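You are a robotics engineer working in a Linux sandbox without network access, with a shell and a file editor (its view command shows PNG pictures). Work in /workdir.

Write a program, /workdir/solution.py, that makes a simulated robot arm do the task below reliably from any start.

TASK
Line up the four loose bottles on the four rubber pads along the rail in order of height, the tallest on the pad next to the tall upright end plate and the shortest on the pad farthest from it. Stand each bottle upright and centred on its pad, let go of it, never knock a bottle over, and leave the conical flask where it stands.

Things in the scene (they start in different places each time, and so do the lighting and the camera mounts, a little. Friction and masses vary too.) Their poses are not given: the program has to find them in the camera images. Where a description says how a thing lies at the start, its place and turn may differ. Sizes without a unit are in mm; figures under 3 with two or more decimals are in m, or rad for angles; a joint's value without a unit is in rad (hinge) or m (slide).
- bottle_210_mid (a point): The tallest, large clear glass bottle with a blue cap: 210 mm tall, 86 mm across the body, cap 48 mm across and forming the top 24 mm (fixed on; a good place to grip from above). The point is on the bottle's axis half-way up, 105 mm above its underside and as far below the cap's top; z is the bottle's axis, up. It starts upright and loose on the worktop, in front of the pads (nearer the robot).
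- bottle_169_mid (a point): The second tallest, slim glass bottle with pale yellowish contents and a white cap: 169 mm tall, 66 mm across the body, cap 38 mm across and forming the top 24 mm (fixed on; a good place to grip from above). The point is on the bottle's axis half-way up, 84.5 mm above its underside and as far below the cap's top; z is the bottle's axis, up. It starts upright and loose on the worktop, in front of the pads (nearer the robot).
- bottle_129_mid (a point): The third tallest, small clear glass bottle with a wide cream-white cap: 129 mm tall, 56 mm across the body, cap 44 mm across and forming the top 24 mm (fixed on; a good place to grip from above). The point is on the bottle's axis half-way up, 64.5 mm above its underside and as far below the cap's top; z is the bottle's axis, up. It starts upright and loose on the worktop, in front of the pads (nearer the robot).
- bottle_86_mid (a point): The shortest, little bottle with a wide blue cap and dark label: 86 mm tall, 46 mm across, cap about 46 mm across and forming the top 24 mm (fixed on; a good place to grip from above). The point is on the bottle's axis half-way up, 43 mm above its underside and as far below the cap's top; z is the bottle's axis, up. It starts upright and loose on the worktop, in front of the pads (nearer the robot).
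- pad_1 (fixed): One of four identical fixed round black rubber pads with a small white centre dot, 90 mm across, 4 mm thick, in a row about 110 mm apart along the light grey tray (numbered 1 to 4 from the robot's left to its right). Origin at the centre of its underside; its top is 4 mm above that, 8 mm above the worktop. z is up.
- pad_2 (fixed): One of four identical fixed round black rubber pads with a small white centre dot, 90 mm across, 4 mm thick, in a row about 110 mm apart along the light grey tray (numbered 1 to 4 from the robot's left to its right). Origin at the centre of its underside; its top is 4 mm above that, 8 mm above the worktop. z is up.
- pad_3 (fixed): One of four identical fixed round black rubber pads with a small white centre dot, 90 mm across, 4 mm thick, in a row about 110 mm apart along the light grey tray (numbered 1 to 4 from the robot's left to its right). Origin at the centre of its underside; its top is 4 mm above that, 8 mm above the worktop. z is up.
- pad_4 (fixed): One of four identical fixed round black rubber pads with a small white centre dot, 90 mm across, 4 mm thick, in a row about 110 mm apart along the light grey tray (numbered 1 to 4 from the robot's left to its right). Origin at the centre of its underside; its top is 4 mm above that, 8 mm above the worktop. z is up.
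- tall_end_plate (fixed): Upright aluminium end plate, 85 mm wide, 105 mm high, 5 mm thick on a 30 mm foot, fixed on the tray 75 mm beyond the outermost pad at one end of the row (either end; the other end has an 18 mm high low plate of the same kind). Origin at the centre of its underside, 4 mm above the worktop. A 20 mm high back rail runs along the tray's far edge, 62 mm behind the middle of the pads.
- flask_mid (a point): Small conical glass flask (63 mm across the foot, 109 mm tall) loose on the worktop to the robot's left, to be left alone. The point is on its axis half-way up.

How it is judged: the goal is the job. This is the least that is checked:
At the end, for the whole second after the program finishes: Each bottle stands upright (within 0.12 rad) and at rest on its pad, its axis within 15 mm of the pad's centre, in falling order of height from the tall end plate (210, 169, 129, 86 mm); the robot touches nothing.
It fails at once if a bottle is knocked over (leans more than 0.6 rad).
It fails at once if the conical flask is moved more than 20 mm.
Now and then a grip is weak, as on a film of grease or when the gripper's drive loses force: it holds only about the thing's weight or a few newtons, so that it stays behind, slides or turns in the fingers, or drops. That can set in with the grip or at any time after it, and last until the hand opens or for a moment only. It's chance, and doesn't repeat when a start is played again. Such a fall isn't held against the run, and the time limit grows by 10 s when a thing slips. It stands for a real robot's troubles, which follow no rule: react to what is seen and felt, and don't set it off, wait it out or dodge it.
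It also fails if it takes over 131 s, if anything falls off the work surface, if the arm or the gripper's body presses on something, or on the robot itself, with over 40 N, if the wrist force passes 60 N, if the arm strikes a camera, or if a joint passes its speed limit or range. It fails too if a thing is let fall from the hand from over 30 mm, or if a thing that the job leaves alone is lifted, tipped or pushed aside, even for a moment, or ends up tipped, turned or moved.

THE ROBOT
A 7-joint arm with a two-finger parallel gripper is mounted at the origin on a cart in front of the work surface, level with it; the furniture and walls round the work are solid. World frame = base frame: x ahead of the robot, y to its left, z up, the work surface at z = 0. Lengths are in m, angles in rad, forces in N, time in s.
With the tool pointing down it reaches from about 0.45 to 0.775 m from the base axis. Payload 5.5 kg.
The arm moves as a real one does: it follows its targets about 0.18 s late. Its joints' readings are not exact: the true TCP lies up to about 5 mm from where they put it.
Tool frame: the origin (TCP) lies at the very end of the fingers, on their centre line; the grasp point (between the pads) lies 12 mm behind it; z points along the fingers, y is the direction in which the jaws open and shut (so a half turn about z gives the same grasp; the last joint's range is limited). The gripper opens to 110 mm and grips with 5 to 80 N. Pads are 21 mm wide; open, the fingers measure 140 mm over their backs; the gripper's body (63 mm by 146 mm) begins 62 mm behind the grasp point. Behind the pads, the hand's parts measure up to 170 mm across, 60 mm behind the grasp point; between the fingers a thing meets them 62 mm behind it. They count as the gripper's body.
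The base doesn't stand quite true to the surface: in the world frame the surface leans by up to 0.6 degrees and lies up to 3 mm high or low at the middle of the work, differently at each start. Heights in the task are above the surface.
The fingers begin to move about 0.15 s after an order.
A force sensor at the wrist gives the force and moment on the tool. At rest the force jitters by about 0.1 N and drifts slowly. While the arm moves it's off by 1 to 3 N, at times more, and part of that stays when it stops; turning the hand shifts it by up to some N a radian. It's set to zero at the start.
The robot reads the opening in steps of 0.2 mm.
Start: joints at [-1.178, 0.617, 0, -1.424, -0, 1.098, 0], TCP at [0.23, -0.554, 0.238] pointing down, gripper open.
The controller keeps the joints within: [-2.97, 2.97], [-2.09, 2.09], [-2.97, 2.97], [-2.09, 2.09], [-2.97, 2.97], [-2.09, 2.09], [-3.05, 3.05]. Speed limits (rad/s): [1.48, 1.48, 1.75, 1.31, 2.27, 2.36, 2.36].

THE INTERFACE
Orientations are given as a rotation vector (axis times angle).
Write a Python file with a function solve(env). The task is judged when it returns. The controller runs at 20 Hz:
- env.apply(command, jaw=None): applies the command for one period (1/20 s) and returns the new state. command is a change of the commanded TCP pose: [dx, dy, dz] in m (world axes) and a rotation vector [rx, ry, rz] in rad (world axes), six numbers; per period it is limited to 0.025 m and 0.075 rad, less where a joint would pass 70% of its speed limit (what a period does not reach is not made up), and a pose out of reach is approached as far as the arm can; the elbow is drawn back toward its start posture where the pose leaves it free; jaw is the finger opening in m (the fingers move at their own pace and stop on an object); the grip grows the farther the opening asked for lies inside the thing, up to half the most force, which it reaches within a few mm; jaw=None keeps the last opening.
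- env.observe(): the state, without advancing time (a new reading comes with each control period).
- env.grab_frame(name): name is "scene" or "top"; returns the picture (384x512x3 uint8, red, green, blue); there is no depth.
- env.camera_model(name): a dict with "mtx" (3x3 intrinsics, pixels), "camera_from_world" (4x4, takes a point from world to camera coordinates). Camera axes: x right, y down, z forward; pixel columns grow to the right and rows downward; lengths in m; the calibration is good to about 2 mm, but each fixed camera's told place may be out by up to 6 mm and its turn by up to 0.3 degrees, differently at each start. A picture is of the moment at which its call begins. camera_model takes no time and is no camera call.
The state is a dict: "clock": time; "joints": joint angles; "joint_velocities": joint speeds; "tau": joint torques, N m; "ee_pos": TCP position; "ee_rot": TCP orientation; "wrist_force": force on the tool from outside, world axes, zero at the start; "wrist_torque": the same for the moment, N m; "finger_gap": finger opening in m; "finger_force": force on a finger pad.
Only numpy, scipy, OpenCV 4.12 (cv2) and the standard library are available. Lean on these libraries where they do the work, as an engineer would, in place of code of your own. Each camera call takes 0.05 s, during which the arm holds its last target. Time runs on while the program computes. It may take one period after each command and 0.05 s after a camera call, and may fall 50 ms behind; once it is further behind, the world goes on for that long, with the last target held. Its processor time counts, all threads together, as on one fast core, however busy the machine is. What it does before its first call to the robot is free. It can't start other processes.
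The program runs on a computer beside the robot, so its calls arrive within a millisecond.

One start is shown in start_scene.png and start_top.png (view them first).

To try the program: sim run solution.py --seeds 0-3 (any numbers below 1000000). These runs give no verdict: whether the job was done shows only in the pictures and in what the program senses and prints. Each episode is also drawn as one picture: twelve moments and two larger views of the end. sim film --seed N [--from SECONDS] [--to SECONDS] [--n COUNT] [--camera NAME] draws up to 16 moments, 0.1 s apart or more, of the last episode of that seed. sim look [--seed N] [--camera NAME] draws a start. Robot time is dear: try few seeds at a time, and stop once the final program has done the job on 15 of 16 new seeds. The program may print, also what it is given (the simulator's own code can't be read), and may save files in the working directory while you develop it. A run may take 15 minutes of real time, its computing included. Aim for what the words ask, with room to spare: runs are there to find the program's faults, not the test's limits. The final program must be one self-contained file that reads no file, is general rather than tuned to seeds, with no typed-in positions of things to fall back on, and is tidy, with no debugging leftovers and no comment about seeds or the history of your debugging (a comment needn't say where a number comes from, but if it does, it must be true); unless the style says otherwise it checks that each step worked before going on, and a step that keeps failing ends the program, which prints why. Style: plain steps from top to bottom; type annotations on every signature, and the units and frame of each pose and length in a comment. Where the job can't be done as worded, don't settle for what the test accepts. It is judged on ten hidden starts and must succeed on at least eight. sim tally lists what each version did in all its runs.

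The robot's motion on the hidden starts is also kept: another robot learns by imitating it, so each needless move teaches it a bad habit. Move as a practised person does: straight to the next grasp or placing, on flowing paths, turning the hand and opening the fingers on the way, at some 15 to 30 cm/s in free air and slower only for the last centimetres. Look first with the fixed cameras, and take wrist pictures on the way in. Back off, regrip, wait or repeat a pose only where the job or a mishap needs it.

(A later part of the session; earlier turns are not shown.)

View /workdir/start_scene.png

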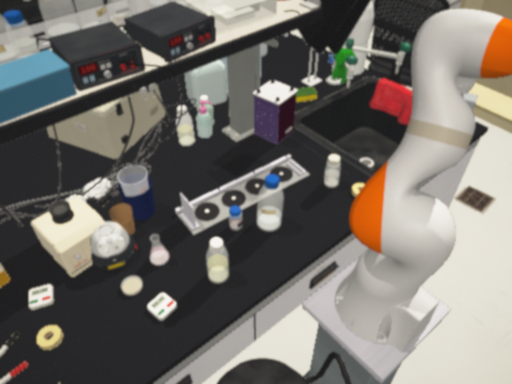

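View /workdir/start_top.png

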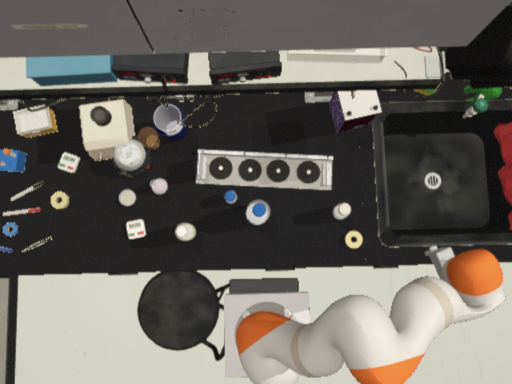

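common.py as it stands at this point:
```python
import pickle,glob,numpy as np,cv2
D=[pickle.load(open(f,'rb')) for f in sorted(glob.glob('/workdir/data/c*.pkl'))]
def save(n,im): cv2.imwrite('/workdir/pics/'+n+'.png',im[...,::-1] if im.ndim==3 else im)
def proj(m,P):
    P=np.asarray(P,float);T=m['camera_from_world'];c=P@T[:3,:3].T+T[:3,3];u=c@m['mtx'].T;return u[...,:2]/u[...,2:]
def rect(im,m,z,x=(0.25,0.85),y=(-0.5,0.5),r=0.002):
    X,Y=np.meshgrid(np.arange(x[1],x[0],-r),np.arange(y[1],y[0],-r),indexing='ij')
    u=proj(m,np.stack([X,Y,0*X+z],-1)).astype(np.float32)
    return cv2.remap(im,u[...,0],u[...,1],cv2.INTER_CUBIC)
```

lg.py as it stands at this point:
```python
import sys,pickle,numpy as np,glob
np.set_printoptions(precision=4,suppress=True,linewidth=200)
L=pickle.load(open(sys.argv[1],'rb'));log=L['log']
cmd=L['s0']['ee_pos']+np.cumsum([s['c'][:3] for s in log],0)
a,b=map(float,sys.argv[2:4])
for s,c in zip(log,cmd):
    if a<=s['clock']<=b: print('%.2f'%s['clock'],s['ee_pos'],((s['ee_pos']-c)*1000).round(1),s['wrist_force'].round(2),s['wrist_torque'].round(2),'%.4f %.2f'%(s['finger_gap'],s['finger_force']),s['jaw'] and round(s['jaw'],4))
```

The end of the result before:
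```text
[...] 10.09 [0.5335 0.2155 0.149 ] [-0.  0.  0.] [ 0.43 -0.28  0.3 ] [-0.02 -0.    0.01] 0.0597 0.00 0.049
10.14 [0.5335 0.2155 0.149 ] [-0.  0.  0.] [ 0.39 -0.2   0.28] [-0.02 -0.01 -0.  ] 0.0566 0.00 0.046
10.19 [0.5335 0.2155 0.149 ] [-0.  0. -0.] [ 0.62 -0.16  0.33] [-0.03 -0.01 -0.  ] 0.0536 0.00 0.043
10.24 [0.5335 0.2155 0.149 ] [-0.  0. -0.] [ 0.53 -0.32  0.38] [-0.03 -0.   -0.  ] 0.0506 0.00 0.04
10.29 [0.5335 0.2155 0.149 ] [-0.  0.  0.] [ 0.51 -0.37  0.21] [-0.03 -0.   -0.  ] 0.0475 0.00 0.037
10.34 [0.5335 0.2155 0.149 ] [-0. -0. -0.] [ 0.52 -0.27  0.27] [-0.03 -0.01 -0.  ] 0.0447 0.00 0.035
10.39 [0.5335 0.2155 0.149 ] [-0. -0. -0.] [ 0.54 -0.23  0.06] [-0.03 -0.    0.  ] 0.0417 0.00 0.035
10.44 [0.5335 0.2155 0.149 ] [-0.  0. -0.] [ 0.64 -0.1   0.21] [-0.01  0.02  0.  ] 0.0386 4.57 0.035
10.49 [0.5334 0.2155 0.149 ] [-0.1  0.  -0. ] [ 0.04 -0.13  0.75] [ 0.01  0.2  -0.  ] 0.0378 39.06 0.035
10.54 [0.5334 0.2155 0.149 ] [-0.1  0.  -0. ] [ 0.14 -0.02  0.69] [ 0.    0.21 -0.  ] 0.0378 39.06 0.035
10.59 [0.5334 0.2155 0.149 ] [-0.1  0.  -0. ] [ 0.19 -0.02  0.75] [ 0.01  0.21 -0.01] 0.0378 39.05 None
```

```bash
cd /workdir; python3 -c "
from common import *
g=lambda a:(np.clip(a/255.,0,1)**.5*255).astype(np.uint8)
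a=[cv2.resize(g(np.mean(D[i]['scene'],0))[40:220,40:240],None,fx=4,fy=4,interpolation=cv2.INTER_CUBIC) for i in (0,6,8)]
b=[cv2.resize(g(np.mean(D[i]['top'],0))[50:150,130:230],None,fx=8,fy=8,interpolation=cv2.INTER_CUBIC) for i in (0,6,8)]
save('m',np.vstack([np.hstack(a),np.hstack(b)]))
"; sim film --seed 2 --from 5.7 --to 6.17 --n 4; python3 lg.py logs/1799215067645363586.pkl 15.5 30 | awk '{if($NF!=p||$(NF-1)!=q)print;p=$NF;q=$(NF-1)}' | cut -c1-130
```

View /workdir/pics/m.png

View /workdir/pics/film_20_2.png

```text
picture: /workdir/pics/part_0_2.png
15.54 [ 0.4862 -0.1354  0.1835] [18.7  6.5 26.5] [-1.26 -1.1   0.9 ] [-0.06  0.08 -0.  ] 0.0759 0.00 0.076
16.24 [ 0.466  -0.1425  0.1096] [-0.   0.   0.6] [ 0.49 -0.24  0.03] [-0.01 -0.01 -0.01] 0.0759 0.00 0.073
16.29 [ 0.466  -0.1425  0.1093] [-0.   0.   0.3] [ 0.45 -0.21  0.11] [-0.02 -0.   -0.  ] 0.0759 0.00 0.07
16.34 [ 0.466  -0.1425  0.1092] [-0.   0.   0.2] [ 0.48 -0.24  0.09] [-0.01  0.   -0.  ] 0.0759 0.00 0.067
16.39 [ 0.466  -0.1425  0.1091] [-0.   0.   0.1] [ 0.34 -0.17  0.29] [-0.01 -0.    0.  ] 0.0740 0.00 0.064
16.44 [ 0.466  -0.1425  0.1091] [0.  0.  0.1] [ 0.28 -0.24  0.19] [-0.02 -0.01  0.  ] 0.0714 0.00 0.061
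16.49 [ 0.466  -0.1425  0.109 ] [-0.  0.  0.] [ 0.44 -0.2   0.26] [-0.02 -0.01 -0.01] 0.0686 0.00 0.058
16.54 [ 0.466  -0.1425  0.109 ] [-0.  0.  0.] [ 0.38 -0.21  0.17] [-0.02 -0.01  0.  ] 0.0655 0.00 0.055
16.59 [ 0.466  -0.1425  0.109 ] [-0. -0.  0.] [ 0.4  -0.2   0.13] [-0.01 -0.01 -0.  ] 0.0625 0.00 0.052
16.64 [ 0.466  -0.1425  0.109 ] [-0.  0. -0.] [ 0.42 -0.06  0.19] [-0.01 -0.01  0.  ] 0.0597 0.00 0.049
16.69 [ 0.466  -0.1425  0.109 ] [-0.  0. -0.] [ 0.35 -0.02  0.17] [-0.01 -0.   -0.01] 0.0566 0.00 0.046
16.74 [ 0.466  -0.1425  0.109 ] [-0.  0.  0.] [ 0.46 -0.21  0.12] [-0.01  0.01  0.  ] 0.0536 0.00 0.043
16.79 [ 0.466  -0.1425  0.109 ] [-0.  0. -0.] [ 0.38 -0.21  0.03] [-0.01 -0.    0.  ] 0.0506 0.00 0.041
16.89 [ 0.466  -0.1425  0.109 ] [ 0. -0.  0.] [ 1.11 -0.3   0.79] [-0.02 -0.13  0.  ] 0.0447 0.38 0.041
16.94 [ 0.4661 -0.1425  0.109 ] [ 0.1 -0.   0. ] [ 0.4  -0.12  0.04] [-0.01 -0.05  0.  ] 0.0423 15.27 0.041
16.99 [ 0.4661 -0.1425  0.109 ] [ 0. -0.  0.] [ 0.76 -0.33  0.99] [-0.04 -0.06  0.  ] 0.0421 37.12 0.041
17.04 [ 0.466  -0.1425  0.109 ] [ 0. -0.  0.] [ 0.63 -0.36  0.91] [-0.04 -0.06 -0.  ] 0.0419 38.11 None
17.14 [ 0.4662 -0.1425  0.1091] [ 0.2 -0.   0.1] [1.33 0.22 3.51] [ 0.04 -0.27 -0.01] 0.0421 16.49 None
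17.19 [ 0.4662 -0.1425  0.1091] [ 0.2 -0.   0.1] [ 1.14 -0.02  3.39] [ 0.02 -0.25 -0.01] 0.0423 12.44 None
17.24 [ 0.4662 -0.1425  0.1091] [ 0.2 -0.  -1.5] [1.25 0.03 3.05] [ 0.02 -0.26 -0.01] 0.0423 11.98 None
17.29 [ 0.4661 -0.1425  0.1093] [ 0.1 -0.  -4.3] [ 1.03 -0.31  1.31] [-0.01 -0.2  -0.01] 0.0423 11.89 None
17.34 [ 0.466  -0.1425  0.1101] [ 0.  -0.  -8.6] [ 0.79 -0.34 -0.98] [-0.03 -0.11 -0.01] 0.0421 11.86 None
17.39 [ 0.4659 -0.1425  0.1118] [ -0.2   0.1 -13.7] [ 0.86 -0.27 -2.09] [-0.01 -0.12 -0.  ] 0.0421 11.91 None
17.44 [ 0.4659 -0.1425  0.115 ] [ -0.6   0.2 -18.2] [ 0.3  -0.44 -2.73] [-0.02 -0.04 -0.01] 0.0419 11.93 None
17.49 [ 0.466  -0.1425  0.1195] [ -1.7   0.5 -20.6] [ 0.29  0.05 -2.26] [-0.02  0.03 -0.  ] 0.0417 11.92 None
17.54 [ 0.4663 -0.1426  0.1251] [ -3.4   1.1 -20.1] [ 0.13  0.52 -0.9 ] [-0.    0.03 -0.  ] 0.0412 0.01 None
17.59 [ 0.4671 -0.1429  0.1311] [ -2.7   0.9 -14.1] [0.03 0.4  0.17] [-0.01  0.02  0.  ] 0.0410 0.00 0.076
18.69 [ 0.4663 -0.1426  0.1096] [-0.   0.   0.6] [ 0.36 -0.03 -0.17] [-0.01 -0.01 -0.  ] 0.0759 0.00 0.073
18.74 [ 0.4663 -0.1426  0.1093] [-0.   0.   0.3] [ 0.35 -0.14  0.07] [-0.01  0.    0.01] 0.0759 0.00 0.07
18.79 [ 0.4663 -0.1427  0.1092] [-0.   0.   0.2] [ 0.49 -0.13  0.02] [-0.01 -0.01 -0.  ] 0.0759 0.00 0.067
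18.84 [ 0.4663 -0.1426  0.1091] [0.  0.  0.1] [ 0.29 -0.03 -0.1 ] [-0.02 -0.   -0.  ] 0.0740 0.00 0.064
18.89 [ 0.4663 -0.1427  0.1091] [-0.   0.   0.1] [ 0.52 -0.04  0.11] [-0.01 -0.01  0.01] 0.0714 0.00 0.061
18.94 [ 0.4663 -0.1426  0.109 ] [-0.  0.  0.] [ 0.52 -0.28  0.13] [-0.01 -0.01 -0.  ] 0.0686 0.00 0.058
18.99 [ 0.4663 -0.1427  0.109 ] [-0.  0.  0.] [ 0.45 -0.2  -0.01] [-0.01 -0.01  0.  ] 0.0655 0.00 0.055
19.04 [ 0.4663 -0.1426  0.109 ] [-0.  0.  0.] [ 0.43 -0.16 -0.06] [-0.01 -0.01  0.  ] 0.0625 0.00 0.052
19.09 [ 0.4663 -0.1427  0.109 ] [-0.  0.  0.] [ 0.44 -0.24 -0.  ] [-0.01 -0.01  0.  ] 0.0597 0.00 0.049
19.14 [ 0.4663 -0.1427  0.109 ] [-0. -0.  0.] [ 0.38 -0.21 -0.06] [-0.02 -0.01 -0.  ] 0.0566 0.00 0.046
19.19 [ 0.4663 -0.1427  0.109 ] [-0.  0. -0.] [ 0.48 -0.11 -0.12] [-0.01 -0.01 -0.  ] 0.0536 0.00 0.043
19.24 [ 0.4663 -0.1427  0.109 ] [-0.  0. -0.] [ 0.38 -0.06  0.1 ] [-0.02 -0.01 -0.  ] 0.0506 0.00 0.041
19.39 [ 0.4663 -0.1426  0.109 ] [-0.  0. -0.] [ 0.39 -0.02 -1.7 ] [-0.02 -0.03  0.01] 0.0423 10.42 0.041
19.44 [ 0.4663 -0.1426  0.109 ] [-0.  0. -0.] [ 0.26 -0.08 -0.5 ] [-0.02  0.02 -0.  ] 0.0419 33.09 0.041
19.49 [ 0.4663 -0.1426  0.109 ] [-0.  0. -0.] [ 0.42 -0.29 -0.69] [-0.02  0.02  0.01] 0.0419 35.48 None
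19.54 [ 0.4663 -0.1426  0.109 ] [-0.  0. -0.] [ 0.31 -0.24 -0.6 ] [-0.02  0.02  0.  ] 0.0419 35.69 None
19.59 [ 0.4664 -0.1427  0.1091] [ 0.1 -0.   0.1] [0.3  0.22 3.95] [0.05 0.01 0.01] 0.0421 12.99 None
19.64 [ 0.4664 -0.1427  0.1091] [ 0.1 -0.   0.1] [-0.12  0.33  3.48] [0.04 0.1  0.  ] 0.0423 6.25 None
19.69 [ 0.4664 -0.1427  0.1091] [ 0.   0.  -1.5] [0.03 0.1  3.13] [0.03 0.1  0.01] 0.0423 5.67 None
19.74 [ 0.4663 -0.1426  0.1093] [-0.   0.  -4.3] [-0.02 -0.06  1.56] [-0.    0.05  0.01] 0.0423 5.56 None
19.79 [ 0.4663 -0.1426  0.11  ] [-0.   0.  -8.6] [ 0.4  -0.   -0.75] [-0.01 -0.06  0.  ] 0.0423 5.52 None
19.84 [ 0.4663 -0.1426  0.1118] [ -0.2   0.1 -13.7] [ 0.3  -0.28 -2.01] [-0.01 -0.05  0.  ] 0.0421 5.58 None
19.89 [ 0.4662 -0.1426  0.115 ] [ -0.7   0.2 -18.2] [-0.05 -0.28 -1.83] [-0.    0.01 -0.01] 0.0421 5.60 None
19.99 [ 0.4667 -0.1428  0.1251] [ -3.4   1.1 -20.1] [ 0.46 -0.04 -0.31] [-0.    0.01 -0.  ] 0.0414 0.00 None
20.04 [ 0.4675 -0.143   0.1311] [ -2.6   0.9 -14.1] [-0.17 -0.14  0.58] [ 0.    0.02 -0.  ] 0.0412 0.00 0.076
21.14 [ 0.4667 -0.1428  0.1096] [-0.   0.   0.6] [0.43 0.01 0.06] [-0.01 -0.01  0.  ] 0.0759 0.00 0.073
21.19 [ 0.4667 -0.1428  0.1093] [-0.   0.   0.3] [ 0.6  -0.15  0.24] [-0.01 -0.01 -0.  ] 0.0759 0.00 0.07
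21.24 [ 0.4667 -0.1428  0.1092] [-0.   0.   0.2] [ 0.51 -0.14  0.16] [-0.02 -0.01 -0.01] 0.0759 0.00 0.067
21.29 [ 0.4667 -0.1428  0.1091] [-0.   0.   0.1] [0.59 0.03 0.13] [-0.01 -0.01 -0.  ] 0.0740 0.00 0.064
21.34 [ 0.4667 -0.1428  0.1091] [-0.  -0.   0.1] [ 0.48 -0.1   0.25] [-0.01 -0.01 -0.  ] 0.0714 0.00 0.061
21.39 [ 0.4667 -0.1428  0.109 ] [-0. -0.  0.] [ 0.42 -0.06  0.36] [-0.01 -0.01 -0.  ] 0.0686 0.00 0.058
21.44 [ 0.4667 -0.1428  0.109 ] [-0.  0.  0.] [0.44 0.02 0.36] [-0.   -0.01 -0.  ] 0.0655 0.00 0.055
21.49 [ 0.4667 -0.1428  0.109 ] [-0.  0.  0.] [0.42 0.03 0.31] [-0.01 -0.01 -0.  ] 0.0625 0.00 0.052
21.54 [ 0.4667 -0.1428  0.109 ] [-0.  0. -0.] [ 0.46 -0.05  0.27] [-0.01 -0.01  0.  ] 0.0597 0.00 0.049
21.59 [ 0.4667 -0.1428  0.109 ] [-0.  0. -0.] [ 0.52 -0.12  0.09] [-0.   -0.01 -0.  ] 0.0566 0.00 0.046
21.64 [ 0.4667 -0.1428  0.109 ] [-0.  0. -0.] [0.43 0.03 0.27] [-0.01 -0.01 -0.  ] 0.0536 0.00 0.043
21.69 [ 0.4667 -0.1428  0.109 ] [-0.  0.  0.] [0.47 0.03 0.31] [-0.01 -0.01  0.  ] 0.0506 0.00 0.041
21.79 [ 0.4667 -0.1428  0.109 ] [-0.  0. -0.] [0.51 0.07 0.24] [-0.01 -0.   -0.  ] 0.0447 0.01 0.041
21.84 [ 0.4666 -0.1428  0.109 ] [-0.  0. -0.] [ 0.44 -0.05 -1.34] [-0.01  0.02  0.01] 0.0423 9.28 0.041
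21.89 [ 0.4666 -0.1428  0.109 ] [-0.  0. -0.] [ 0.2   0.03 -0.42] [-0.02  0.04  0.  ] 0.0419 32.99 0.041
21.94 [ 0.4666 -0.1428  0.109 ] [-0.  0. -0.] [ 0.25  0.02 -0.26] [-0.01  0.03  0.  ] 0.0419 35.37 None
21.99 [ 0.4666 -0.1428  0.109 ] [-0.  0. -0.] [ 0.35 -0.07 -0.22] [-0.02  0.03  0.  ] 0.0419 35.57 None
22.04 [ 0.4666 -0.1428  0.109 ] [-0.1  0.  -0. ] [ 0.28 -0.02 -0.32] [-0.02  0.03  0.  ] 0.0419 35.59 None
22.14 [ 0.4666 -0.1428  0.109 ] [-0.1  0.  -1.6] [ 0.48 -0.02 -0.67] [-0.02  0.02 -0.  ] 0.0419 35.58 None
22.19 [ 0.4666 -0.1427  0.1092] [-0.1  0.  -4.4] [ 0.6   0.14 -2.86] [-0.   -0.01 -0.  ] 0.0419 35.49 None
22.54 [ 0.4691 -0.1436  0.1366] [ -9.5   3.2 -12.7] [-0.57  0.37 -1.59] [ 0.01  0.08 -0.01] 0.0419 35.50 None
22.69 [ 0.4793 -0.147   0.1463] [-22.5   7.5  -2.7] [-1.15  0.31 -1.08] [ 0.03  0.11 -0.  ] 0.0419 35.49 None
22.94 [ 0.5198 -0.1605  0.1489] [-35.5  11.9  -0.1] [-0.58  0.78 -1.95] [-0.    0.04  0.  ] 0.0419 35.50 None
23.29 [ 0.5929 -0.1849  0.149 ] [-27.1   9.1   0.1] [ 1.4  -0.15 -2.  ] [-0.03 -0.08 -0.  ] 0.0419 35.51 None
23.64 [ 0.6285 -0.1968  0.1397] [-2.4  0.8 12.8] [ 0.9  -0.14 -2.07] [-0.03 -0.05  0.  ] 0.0419 35.50 None
24.44 [ 0.6308 -0.1976  0.1158] [-0.1  0.1  1.9] [-2.31  0.03 10.83] [0.03 0.54 0.01] 0.0419 36.14 None
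24.49 [ 0.6309 -0.1977  0.1157] [ 0.  -0.1 -0.1] [-4.9   0.25 22.72] [0.13 1.37 0.02] 0.0419 36.30 0.076
24.54 [ 0.6309 -0.1977  0.1157] [ 0.1 -0.1 -0.1] [-5.02  0.48 20.2 ] [0.18 1.42 0.01] 0.0419 36.09 0.076
24.59 [ 0.6309 -0.1977  0.1158] [ 0.  -0.1 -0. ] [-3.75  0.5  13.66] [0.14 1.11 0.02] 0.0419 35.86 0.076
24.64 [ 0.6309 -0.1976  0.1156] [ 0.1 -0.  -0.2] [ 0.31  0.06 -0.07] [-0.01  0.   -0.  ] 0.0510 0.00 0.076
24.74 [ 0.6308 -0.1976  0.1157] [-0.  -0.  -1.5] [ 0.26 -0.21  0.16] [-0.01 -0.01  0.  ] 0.0725 0.00 0.078
27.14 [ 0.3775 -0.182   0.0666] [-0.   0.   0.6] [ 0.58 -0.24 -0.19] [-0.01 -0.01  0.  ] 0.0779 0.00 0.075
27.19 [ 0.3775 -0.182   0.0663] [-0.   0.   0.3] [ 0.42 -0.1   0.11] [-0.01 -0.01 -0.  ] 0.0779 0.00 0.072
27.24 [ 0.3775 -0.182   0.0662] [-0.  -0.   0.2] [0.54 0.11 0.13] [-0.01 -0.01 -0.  ] 0.0779 0.00 0.069
27.29 [ 0.3775 -0.182   0.0661] [-0.  -0.   0.1] [ 0.66 -0.02 -0.03] [-0.   -0.02  0.  ] 0.0759 0.00 0.066
27.34 [ 0.3775 -0.182   0.0661] [-0.   0.   0.1] [0.68 0.01 0.19] [-0.01 -0.01 -0.  ] 0.0733 0.00 0.063
27.39 [ 0.3775 -0.182   0.066 ] [-0.  0.  0.] [ 0.58  0.02 -0.15] [-0.01 -0.01  0.  ] 0.0705 0.00 0.06
27.44 [ 0.3775 -0.182   0.066 ] [-0.  0.  0.] [0.5  0.07 0.08] [-0.   -0.01  0.01] 0.0675 0.00 0.057
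27.49 [ 0.3775 -0.182   0.066 ] [-0.  0.  0.] [0.75 0.05 0.03] [-0.01 -0.01  0.  ] 0.0647 0.00 0.054
27.54 [ 0.3775 -0.182   0.066 ] [-0.  0.  0.] [ 0.7  -0.07  0.01] [-0.01 -0.01 -0.  ] 0.0616 0.00 0.051
27.59 [ 0.3775 -0.182   0.066 ] [-0.  0. -0.] [0.67 0.02 0.15] [-0.01 -0.02  0.  ] 0.0586 0.00 0.048
27.64 [ 0.3775 -0.182   0.066 ] [-0.  0. -0.] [ 0.58 -0.05  0.  ] [-0.01 -0.01 -0.  ] 0.0556 0.00 0.045
27.69 [ 0.3775 -0.182   0.066 ] [-0.  0. -0.] [ 0.73 -0.02 -0.02] [-0.02 -0.01 -0.01] 0.0525 0.00 0.043
27.79 [ 0.3775 -0.182   0.066 ] [-0.  0. -0.] [0.76 0.   0.14] [-0.01 -0.04 -0.  ] 0.0467 0.08 0.043
27.84 [ 0.3775 -0.182   0.066 ] [-0. -0. -0.] [ 0.77 -0.1   0.22] [-0.02 -0.06 -0.  ] 0.0443 0.13 0.043
27.89 [ 0.3775 -0.182   0.066 ] [ 0. -0.  0.] [ 0.68 -0.16 -0.25] [-0.01 -0.02 -0.  ] 0.0434 1.18 0.043
27.94 [ 0.3775 -0.182   0.066 ] [-0.  0. -0.] [ 0.57 -0.18 -0.51] [-0.01 -0.02 -0.  ] 0.0432 2.26 None
27.99 [ 0.3775 -0.182   0.066 ] [-0.  0. -0.] [ 0.54 -0.06 -0.51] [-0.01 -0.01 -0.01] 0.0432 2.70 None
28.04 [ 0.3775 -0.182   0.066 ] [-0.  0. -0.] [ 0.59 -0.09 -0.42] [-0.   -0.   -0.01] 0.0432 2.84 None
28.09 [ 0.3775 -0.182   0.066 ] [-0.  0. -0.] [ 0.55 -0.02 -0.57] [-0.01 -0.02  0.  ] 0.0432 2.89 None
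28.14 [ 0.3775 -0.182   0.066 ] [-0.  0. -0.] [ 0.56  0.   -0.54] [-0.01 -0.01 -0.  ] 0.0432 2.90 0.078
28.29 [ 0.3775 -0.182   0.066 ] [-0.  0. -0.] [0.59 0.02 0.17] [-0.01 -0.01 -0.  ] 0.0521 0.00 0.078
28.39 [ 0.3775 -0.182   0.066 ] [-0.   0.  -1.4] [ 0.51 -0.06 -0.12] [-0.01 -0.01  0.  ] 0.0742 0.00 0.0675
29.99 [ 0.3294 -0.3066  0.2595] [-0.1 -0.5  0.4] [0.45 0.07 0.07] [-0.02 -0.01  0.  ] 0.0675 0.00 0.078
```

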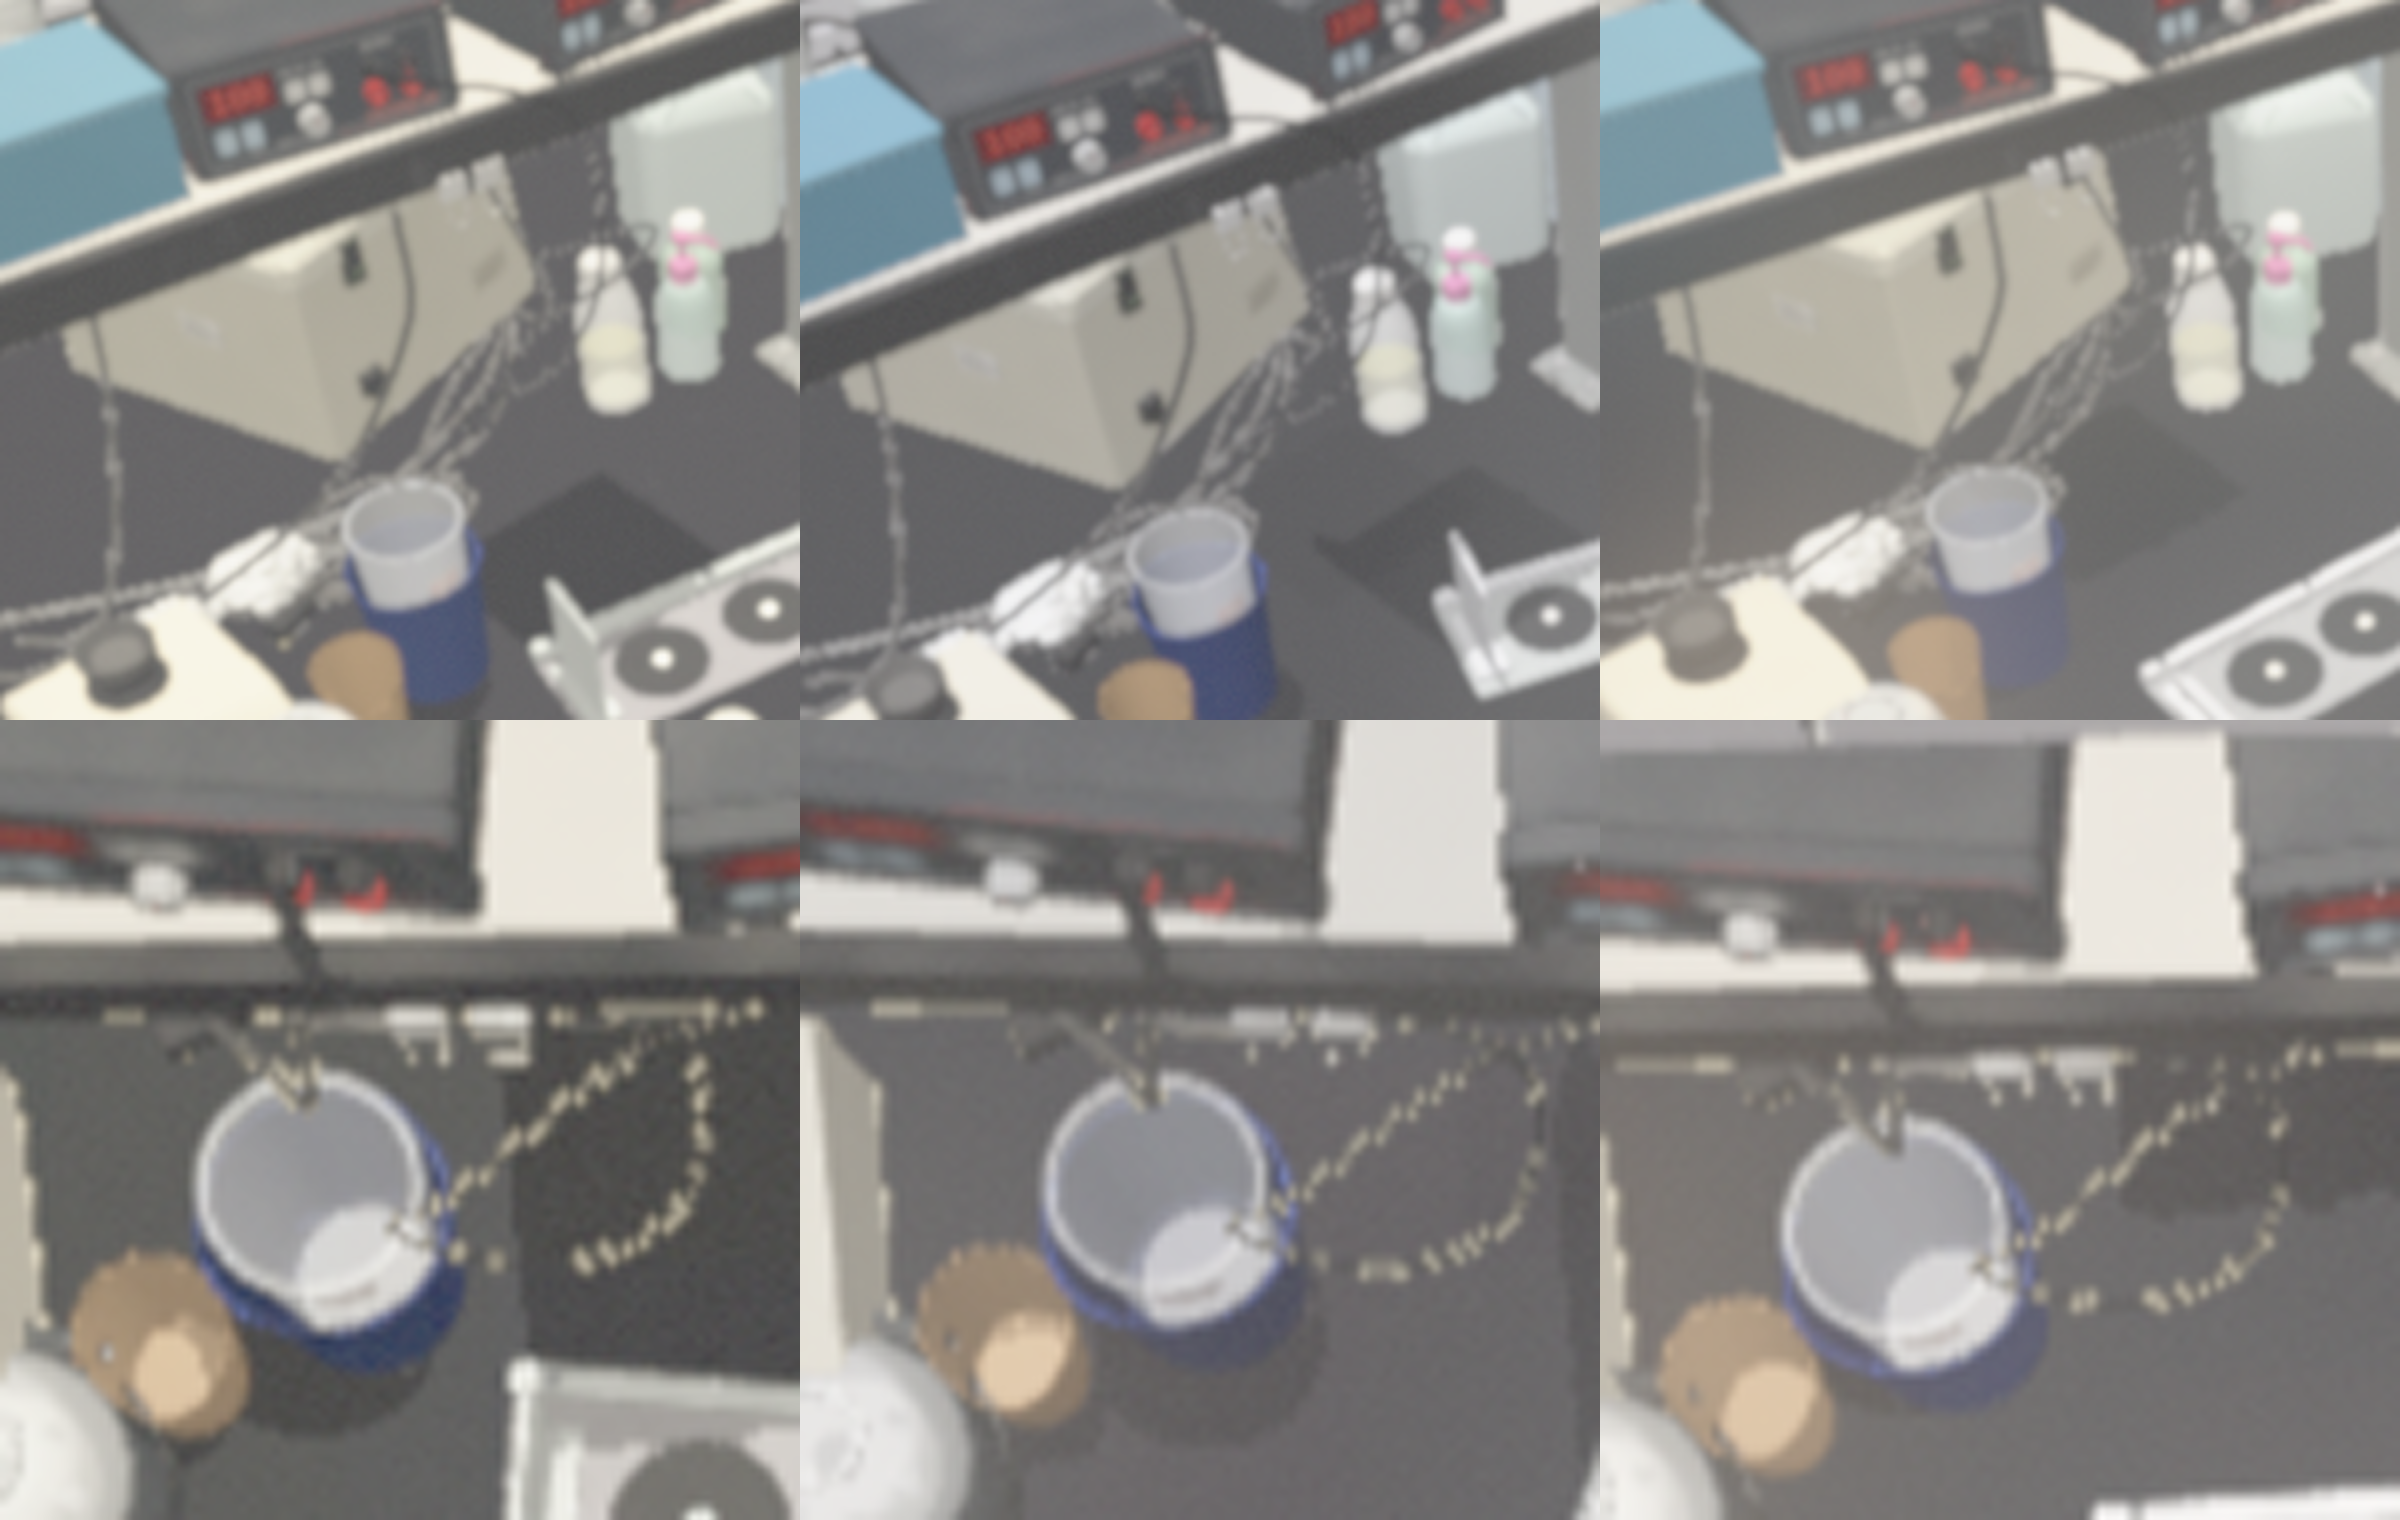

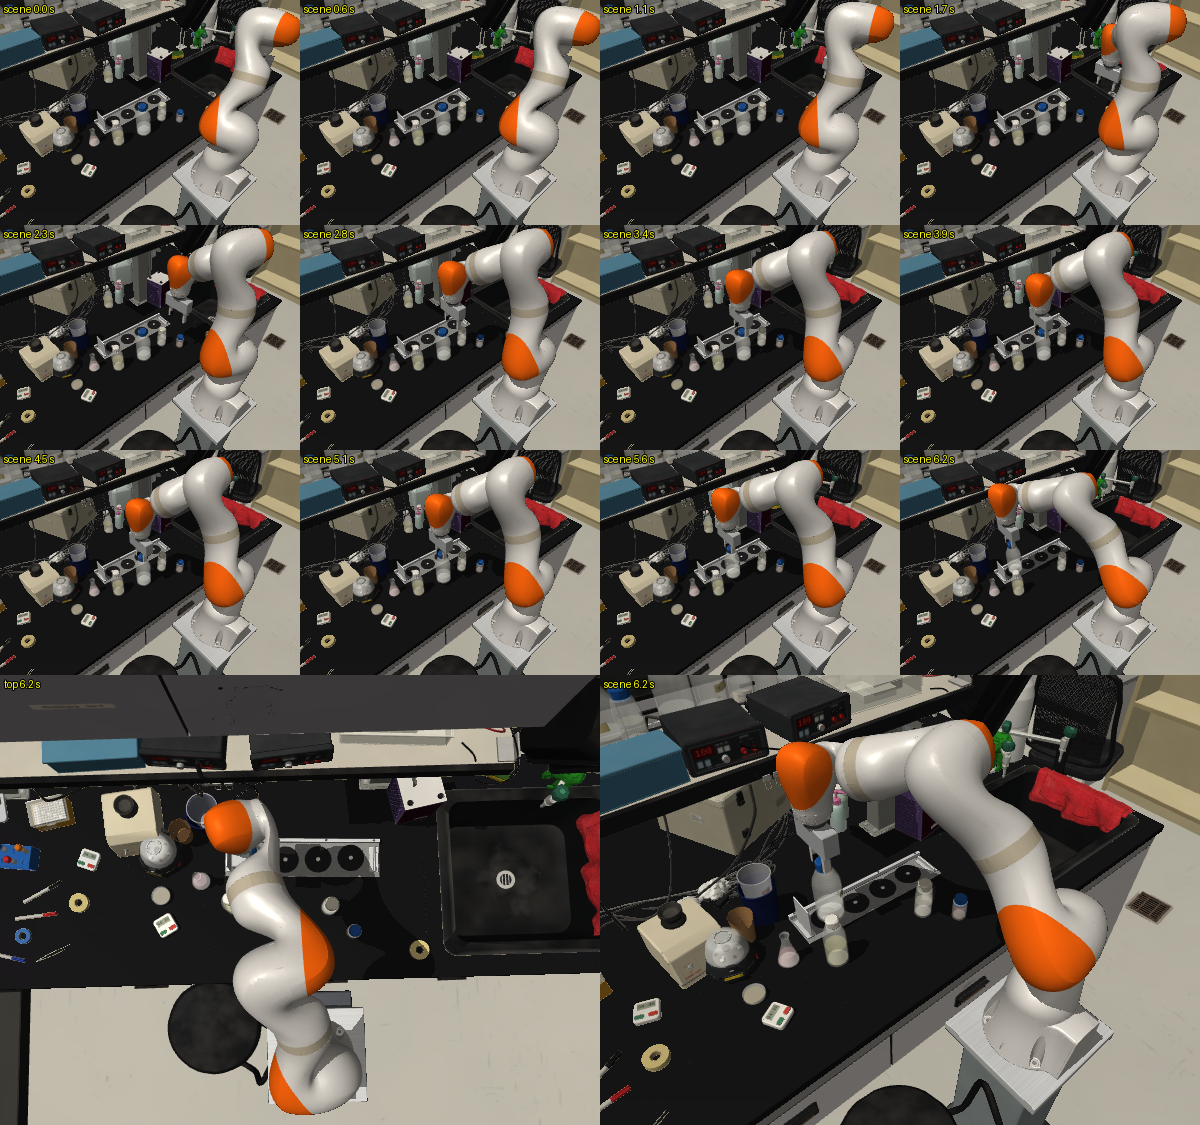

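```bash
cd /workdir; cat > lead.py <<'E'
from common import *
def avg(k,box,z,s):
    ref=D[0][k+'_m'];T=np.linalg.inv(ref['camera_from_world'])
    U,V=np.meshgrid(np.arange(box[2],box[3],1/s),np.arange(box[0],box[1],1/s))
    r=np.stack([U,V,0*U+1],-1)@np.linalg.inv(ref['mtx']).T@T[:3,:3].T
    ax=2 if k=='top' else 0
    P=T[:3,3]+r*((z-T[ax,3])/r[...,ax])[...,None]
    out=[]
    for d in D:
        u=proj(d[k+'_m'],P).astype(np.float32);im=cv2.remap(np.mean(d[k],0).astype(np.float32),u,None,cv2.INTER_CUBIC)
        if out:
            W=np.eye(2,3,dtype=np.float32);_,W=cv2.findTransformECC(out[0].mean(2),im.mean(2),W,cv2.MOTION_TRANSLATION);im=cv2.warpAffine(im,W,im.shape[1::-1],flags=cv2.INTER_LINEAR|cv2.WARP_INVERSE_MAP,borderMode=cv2.BORDER_REPLICATE)
        out.append(im)
    m=np.mean(out,0);return (np.clip((m-15)/130,0,1)**.7*255).astype(np.uint8)
a=avg('scene',(50,190,130,240),0.75,8);b=avg('top',(55,135,140,250),0.35,8)
b=np.pad(b,((0,a.shape[0]-b.shape[0]),(0,0),(0,0)));save('m',np.hstack([a,b]));print(a.shape)
E
python3 lead.py
```

View /workdir/pics/m.png

```text
(1120, 880, 3)
```

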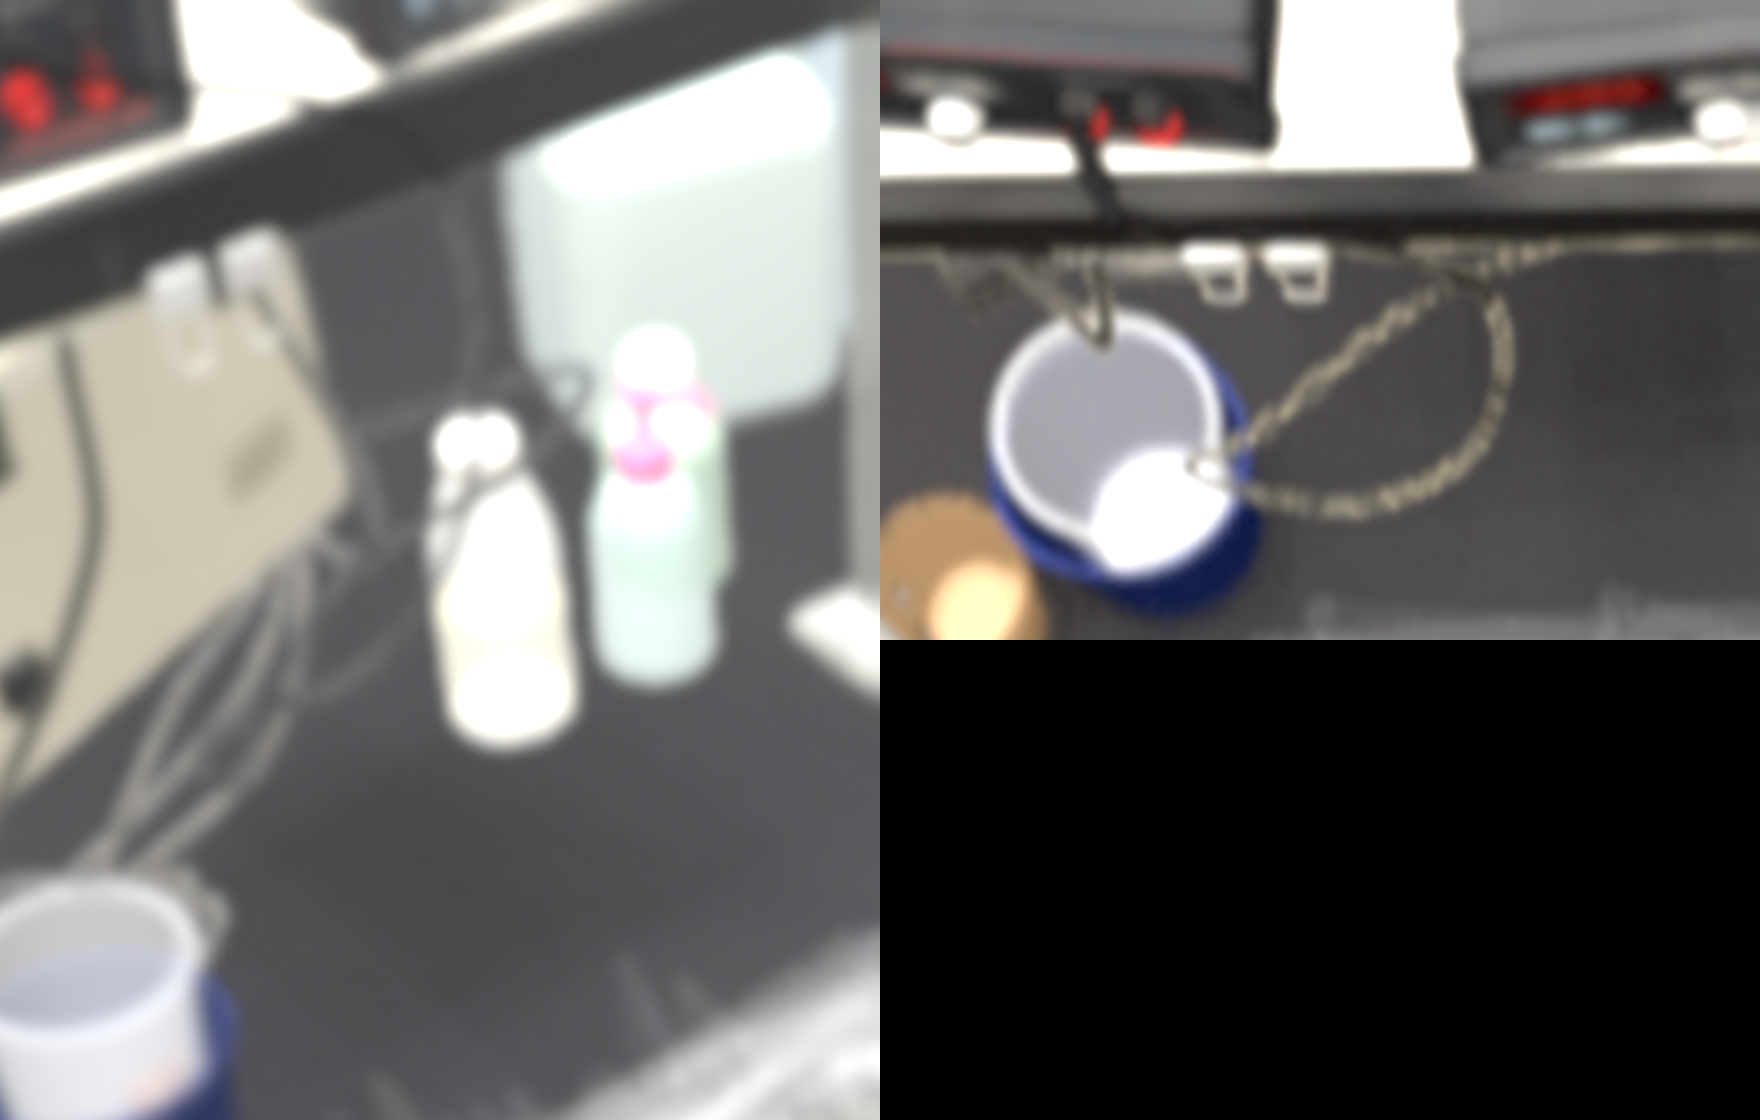

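```bash
cd /workdir; cat >> lead.py <<'E'
ref=D[0]['top_m'];T=np.linalg.inv(ref['camera_from_world'])
a=cv2.resize(a[100:800,200:700],None,fx=2,fy=2)
for i,(u,v) in enumerate([(1195,465),(1260,500),(1350,515),(1440,480),(1500,400),(1505,330),(1470,275),(1330,365),(1105,342)]):
    r=T[:3,:3]@np.linalg.solve(ref['mtx'],[(u-880)/8+140,v/8+55,1]);Z=np.arange(.2,.51,.05)
    P=T[:3,3]+r*((Z-T[2,3])/r[2])[:,None];q=((proj(D[0]['scene_m'],P)-[130,50])*8-[200,100])*2
    print(i,P[[2,3,4,5]].round(3).tolist())
    c=[(255,0,0),(0,255,0),(0,0,255),(255,255,0),(255,0,255),(0,255,255),(255,128,0),(0,128,0),(128,0,0)][i]
    cv2.polylines(a,[q.astype(np.int32)],False,c,1)
    for p,z in zip(q.astype(int),Z): cv2.circle(a,tuple(p.tolist()),3,c,-1);cv2.putText(a,'%d:%d'%(i,round(z*100)),tuple((p+4).tolist()),0,.5,c)
save('m',a)
E
python3 lead.py
```

View /workdir/pics/m.png

```text
(1120, 880, 3)
0 [[0.729, 0.285, 0.3], [0.716, 0.277, 0.35], [0.703, 0.27, 0.4], [0.691, 0.262, 0.45]]
1 [[0.714, 0.259, 0.3], [0.702, 0.252, 0.35], [0.689, 0.245, 0.4], [0.677, 0.238, 0.45]]
2 [[0.707, 0.222, 0.3], [0.695, 0.216, 0.35], [0.683, 0.211, 0.4], [0.671, 0.205, 0.45]]
3 [[0.721, 0.185, 0.3], [0.708, 0.181, 0.35], [0.696, 0.176, 0.4], [0.683, 0.172, 0.45]]
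4 [[0.754, 0.161, 0.3], [0.74, 0.157, 0.35], [0.727, 0.153, 0.4], [0.713, 0.15, 0.45]]
5 [[0.783, 0.158, 0.3], [0.768, 0.155, 0.35], [0.754, 0.151, 0.4], [0.739, 0.147, 0.45]]
6 [[0.806, 0.172, 0.3], [0.791, 0.168, 0.35], [0.776, 0.164, 0.4], [0.76, 0.16, 0.45]]
7 [[0.769, 0.23, 0.3], [0.755, 0.224, 0.35], [0.741, 0.218, 0.4], [0.727, 0.212, 0.45]]
8 [[0.781, 0.321, 0.3], [0.766, 0.312, 0.35], [0.752, 0.304, 0.4], [0.738, 0.295, 0.45]]
```

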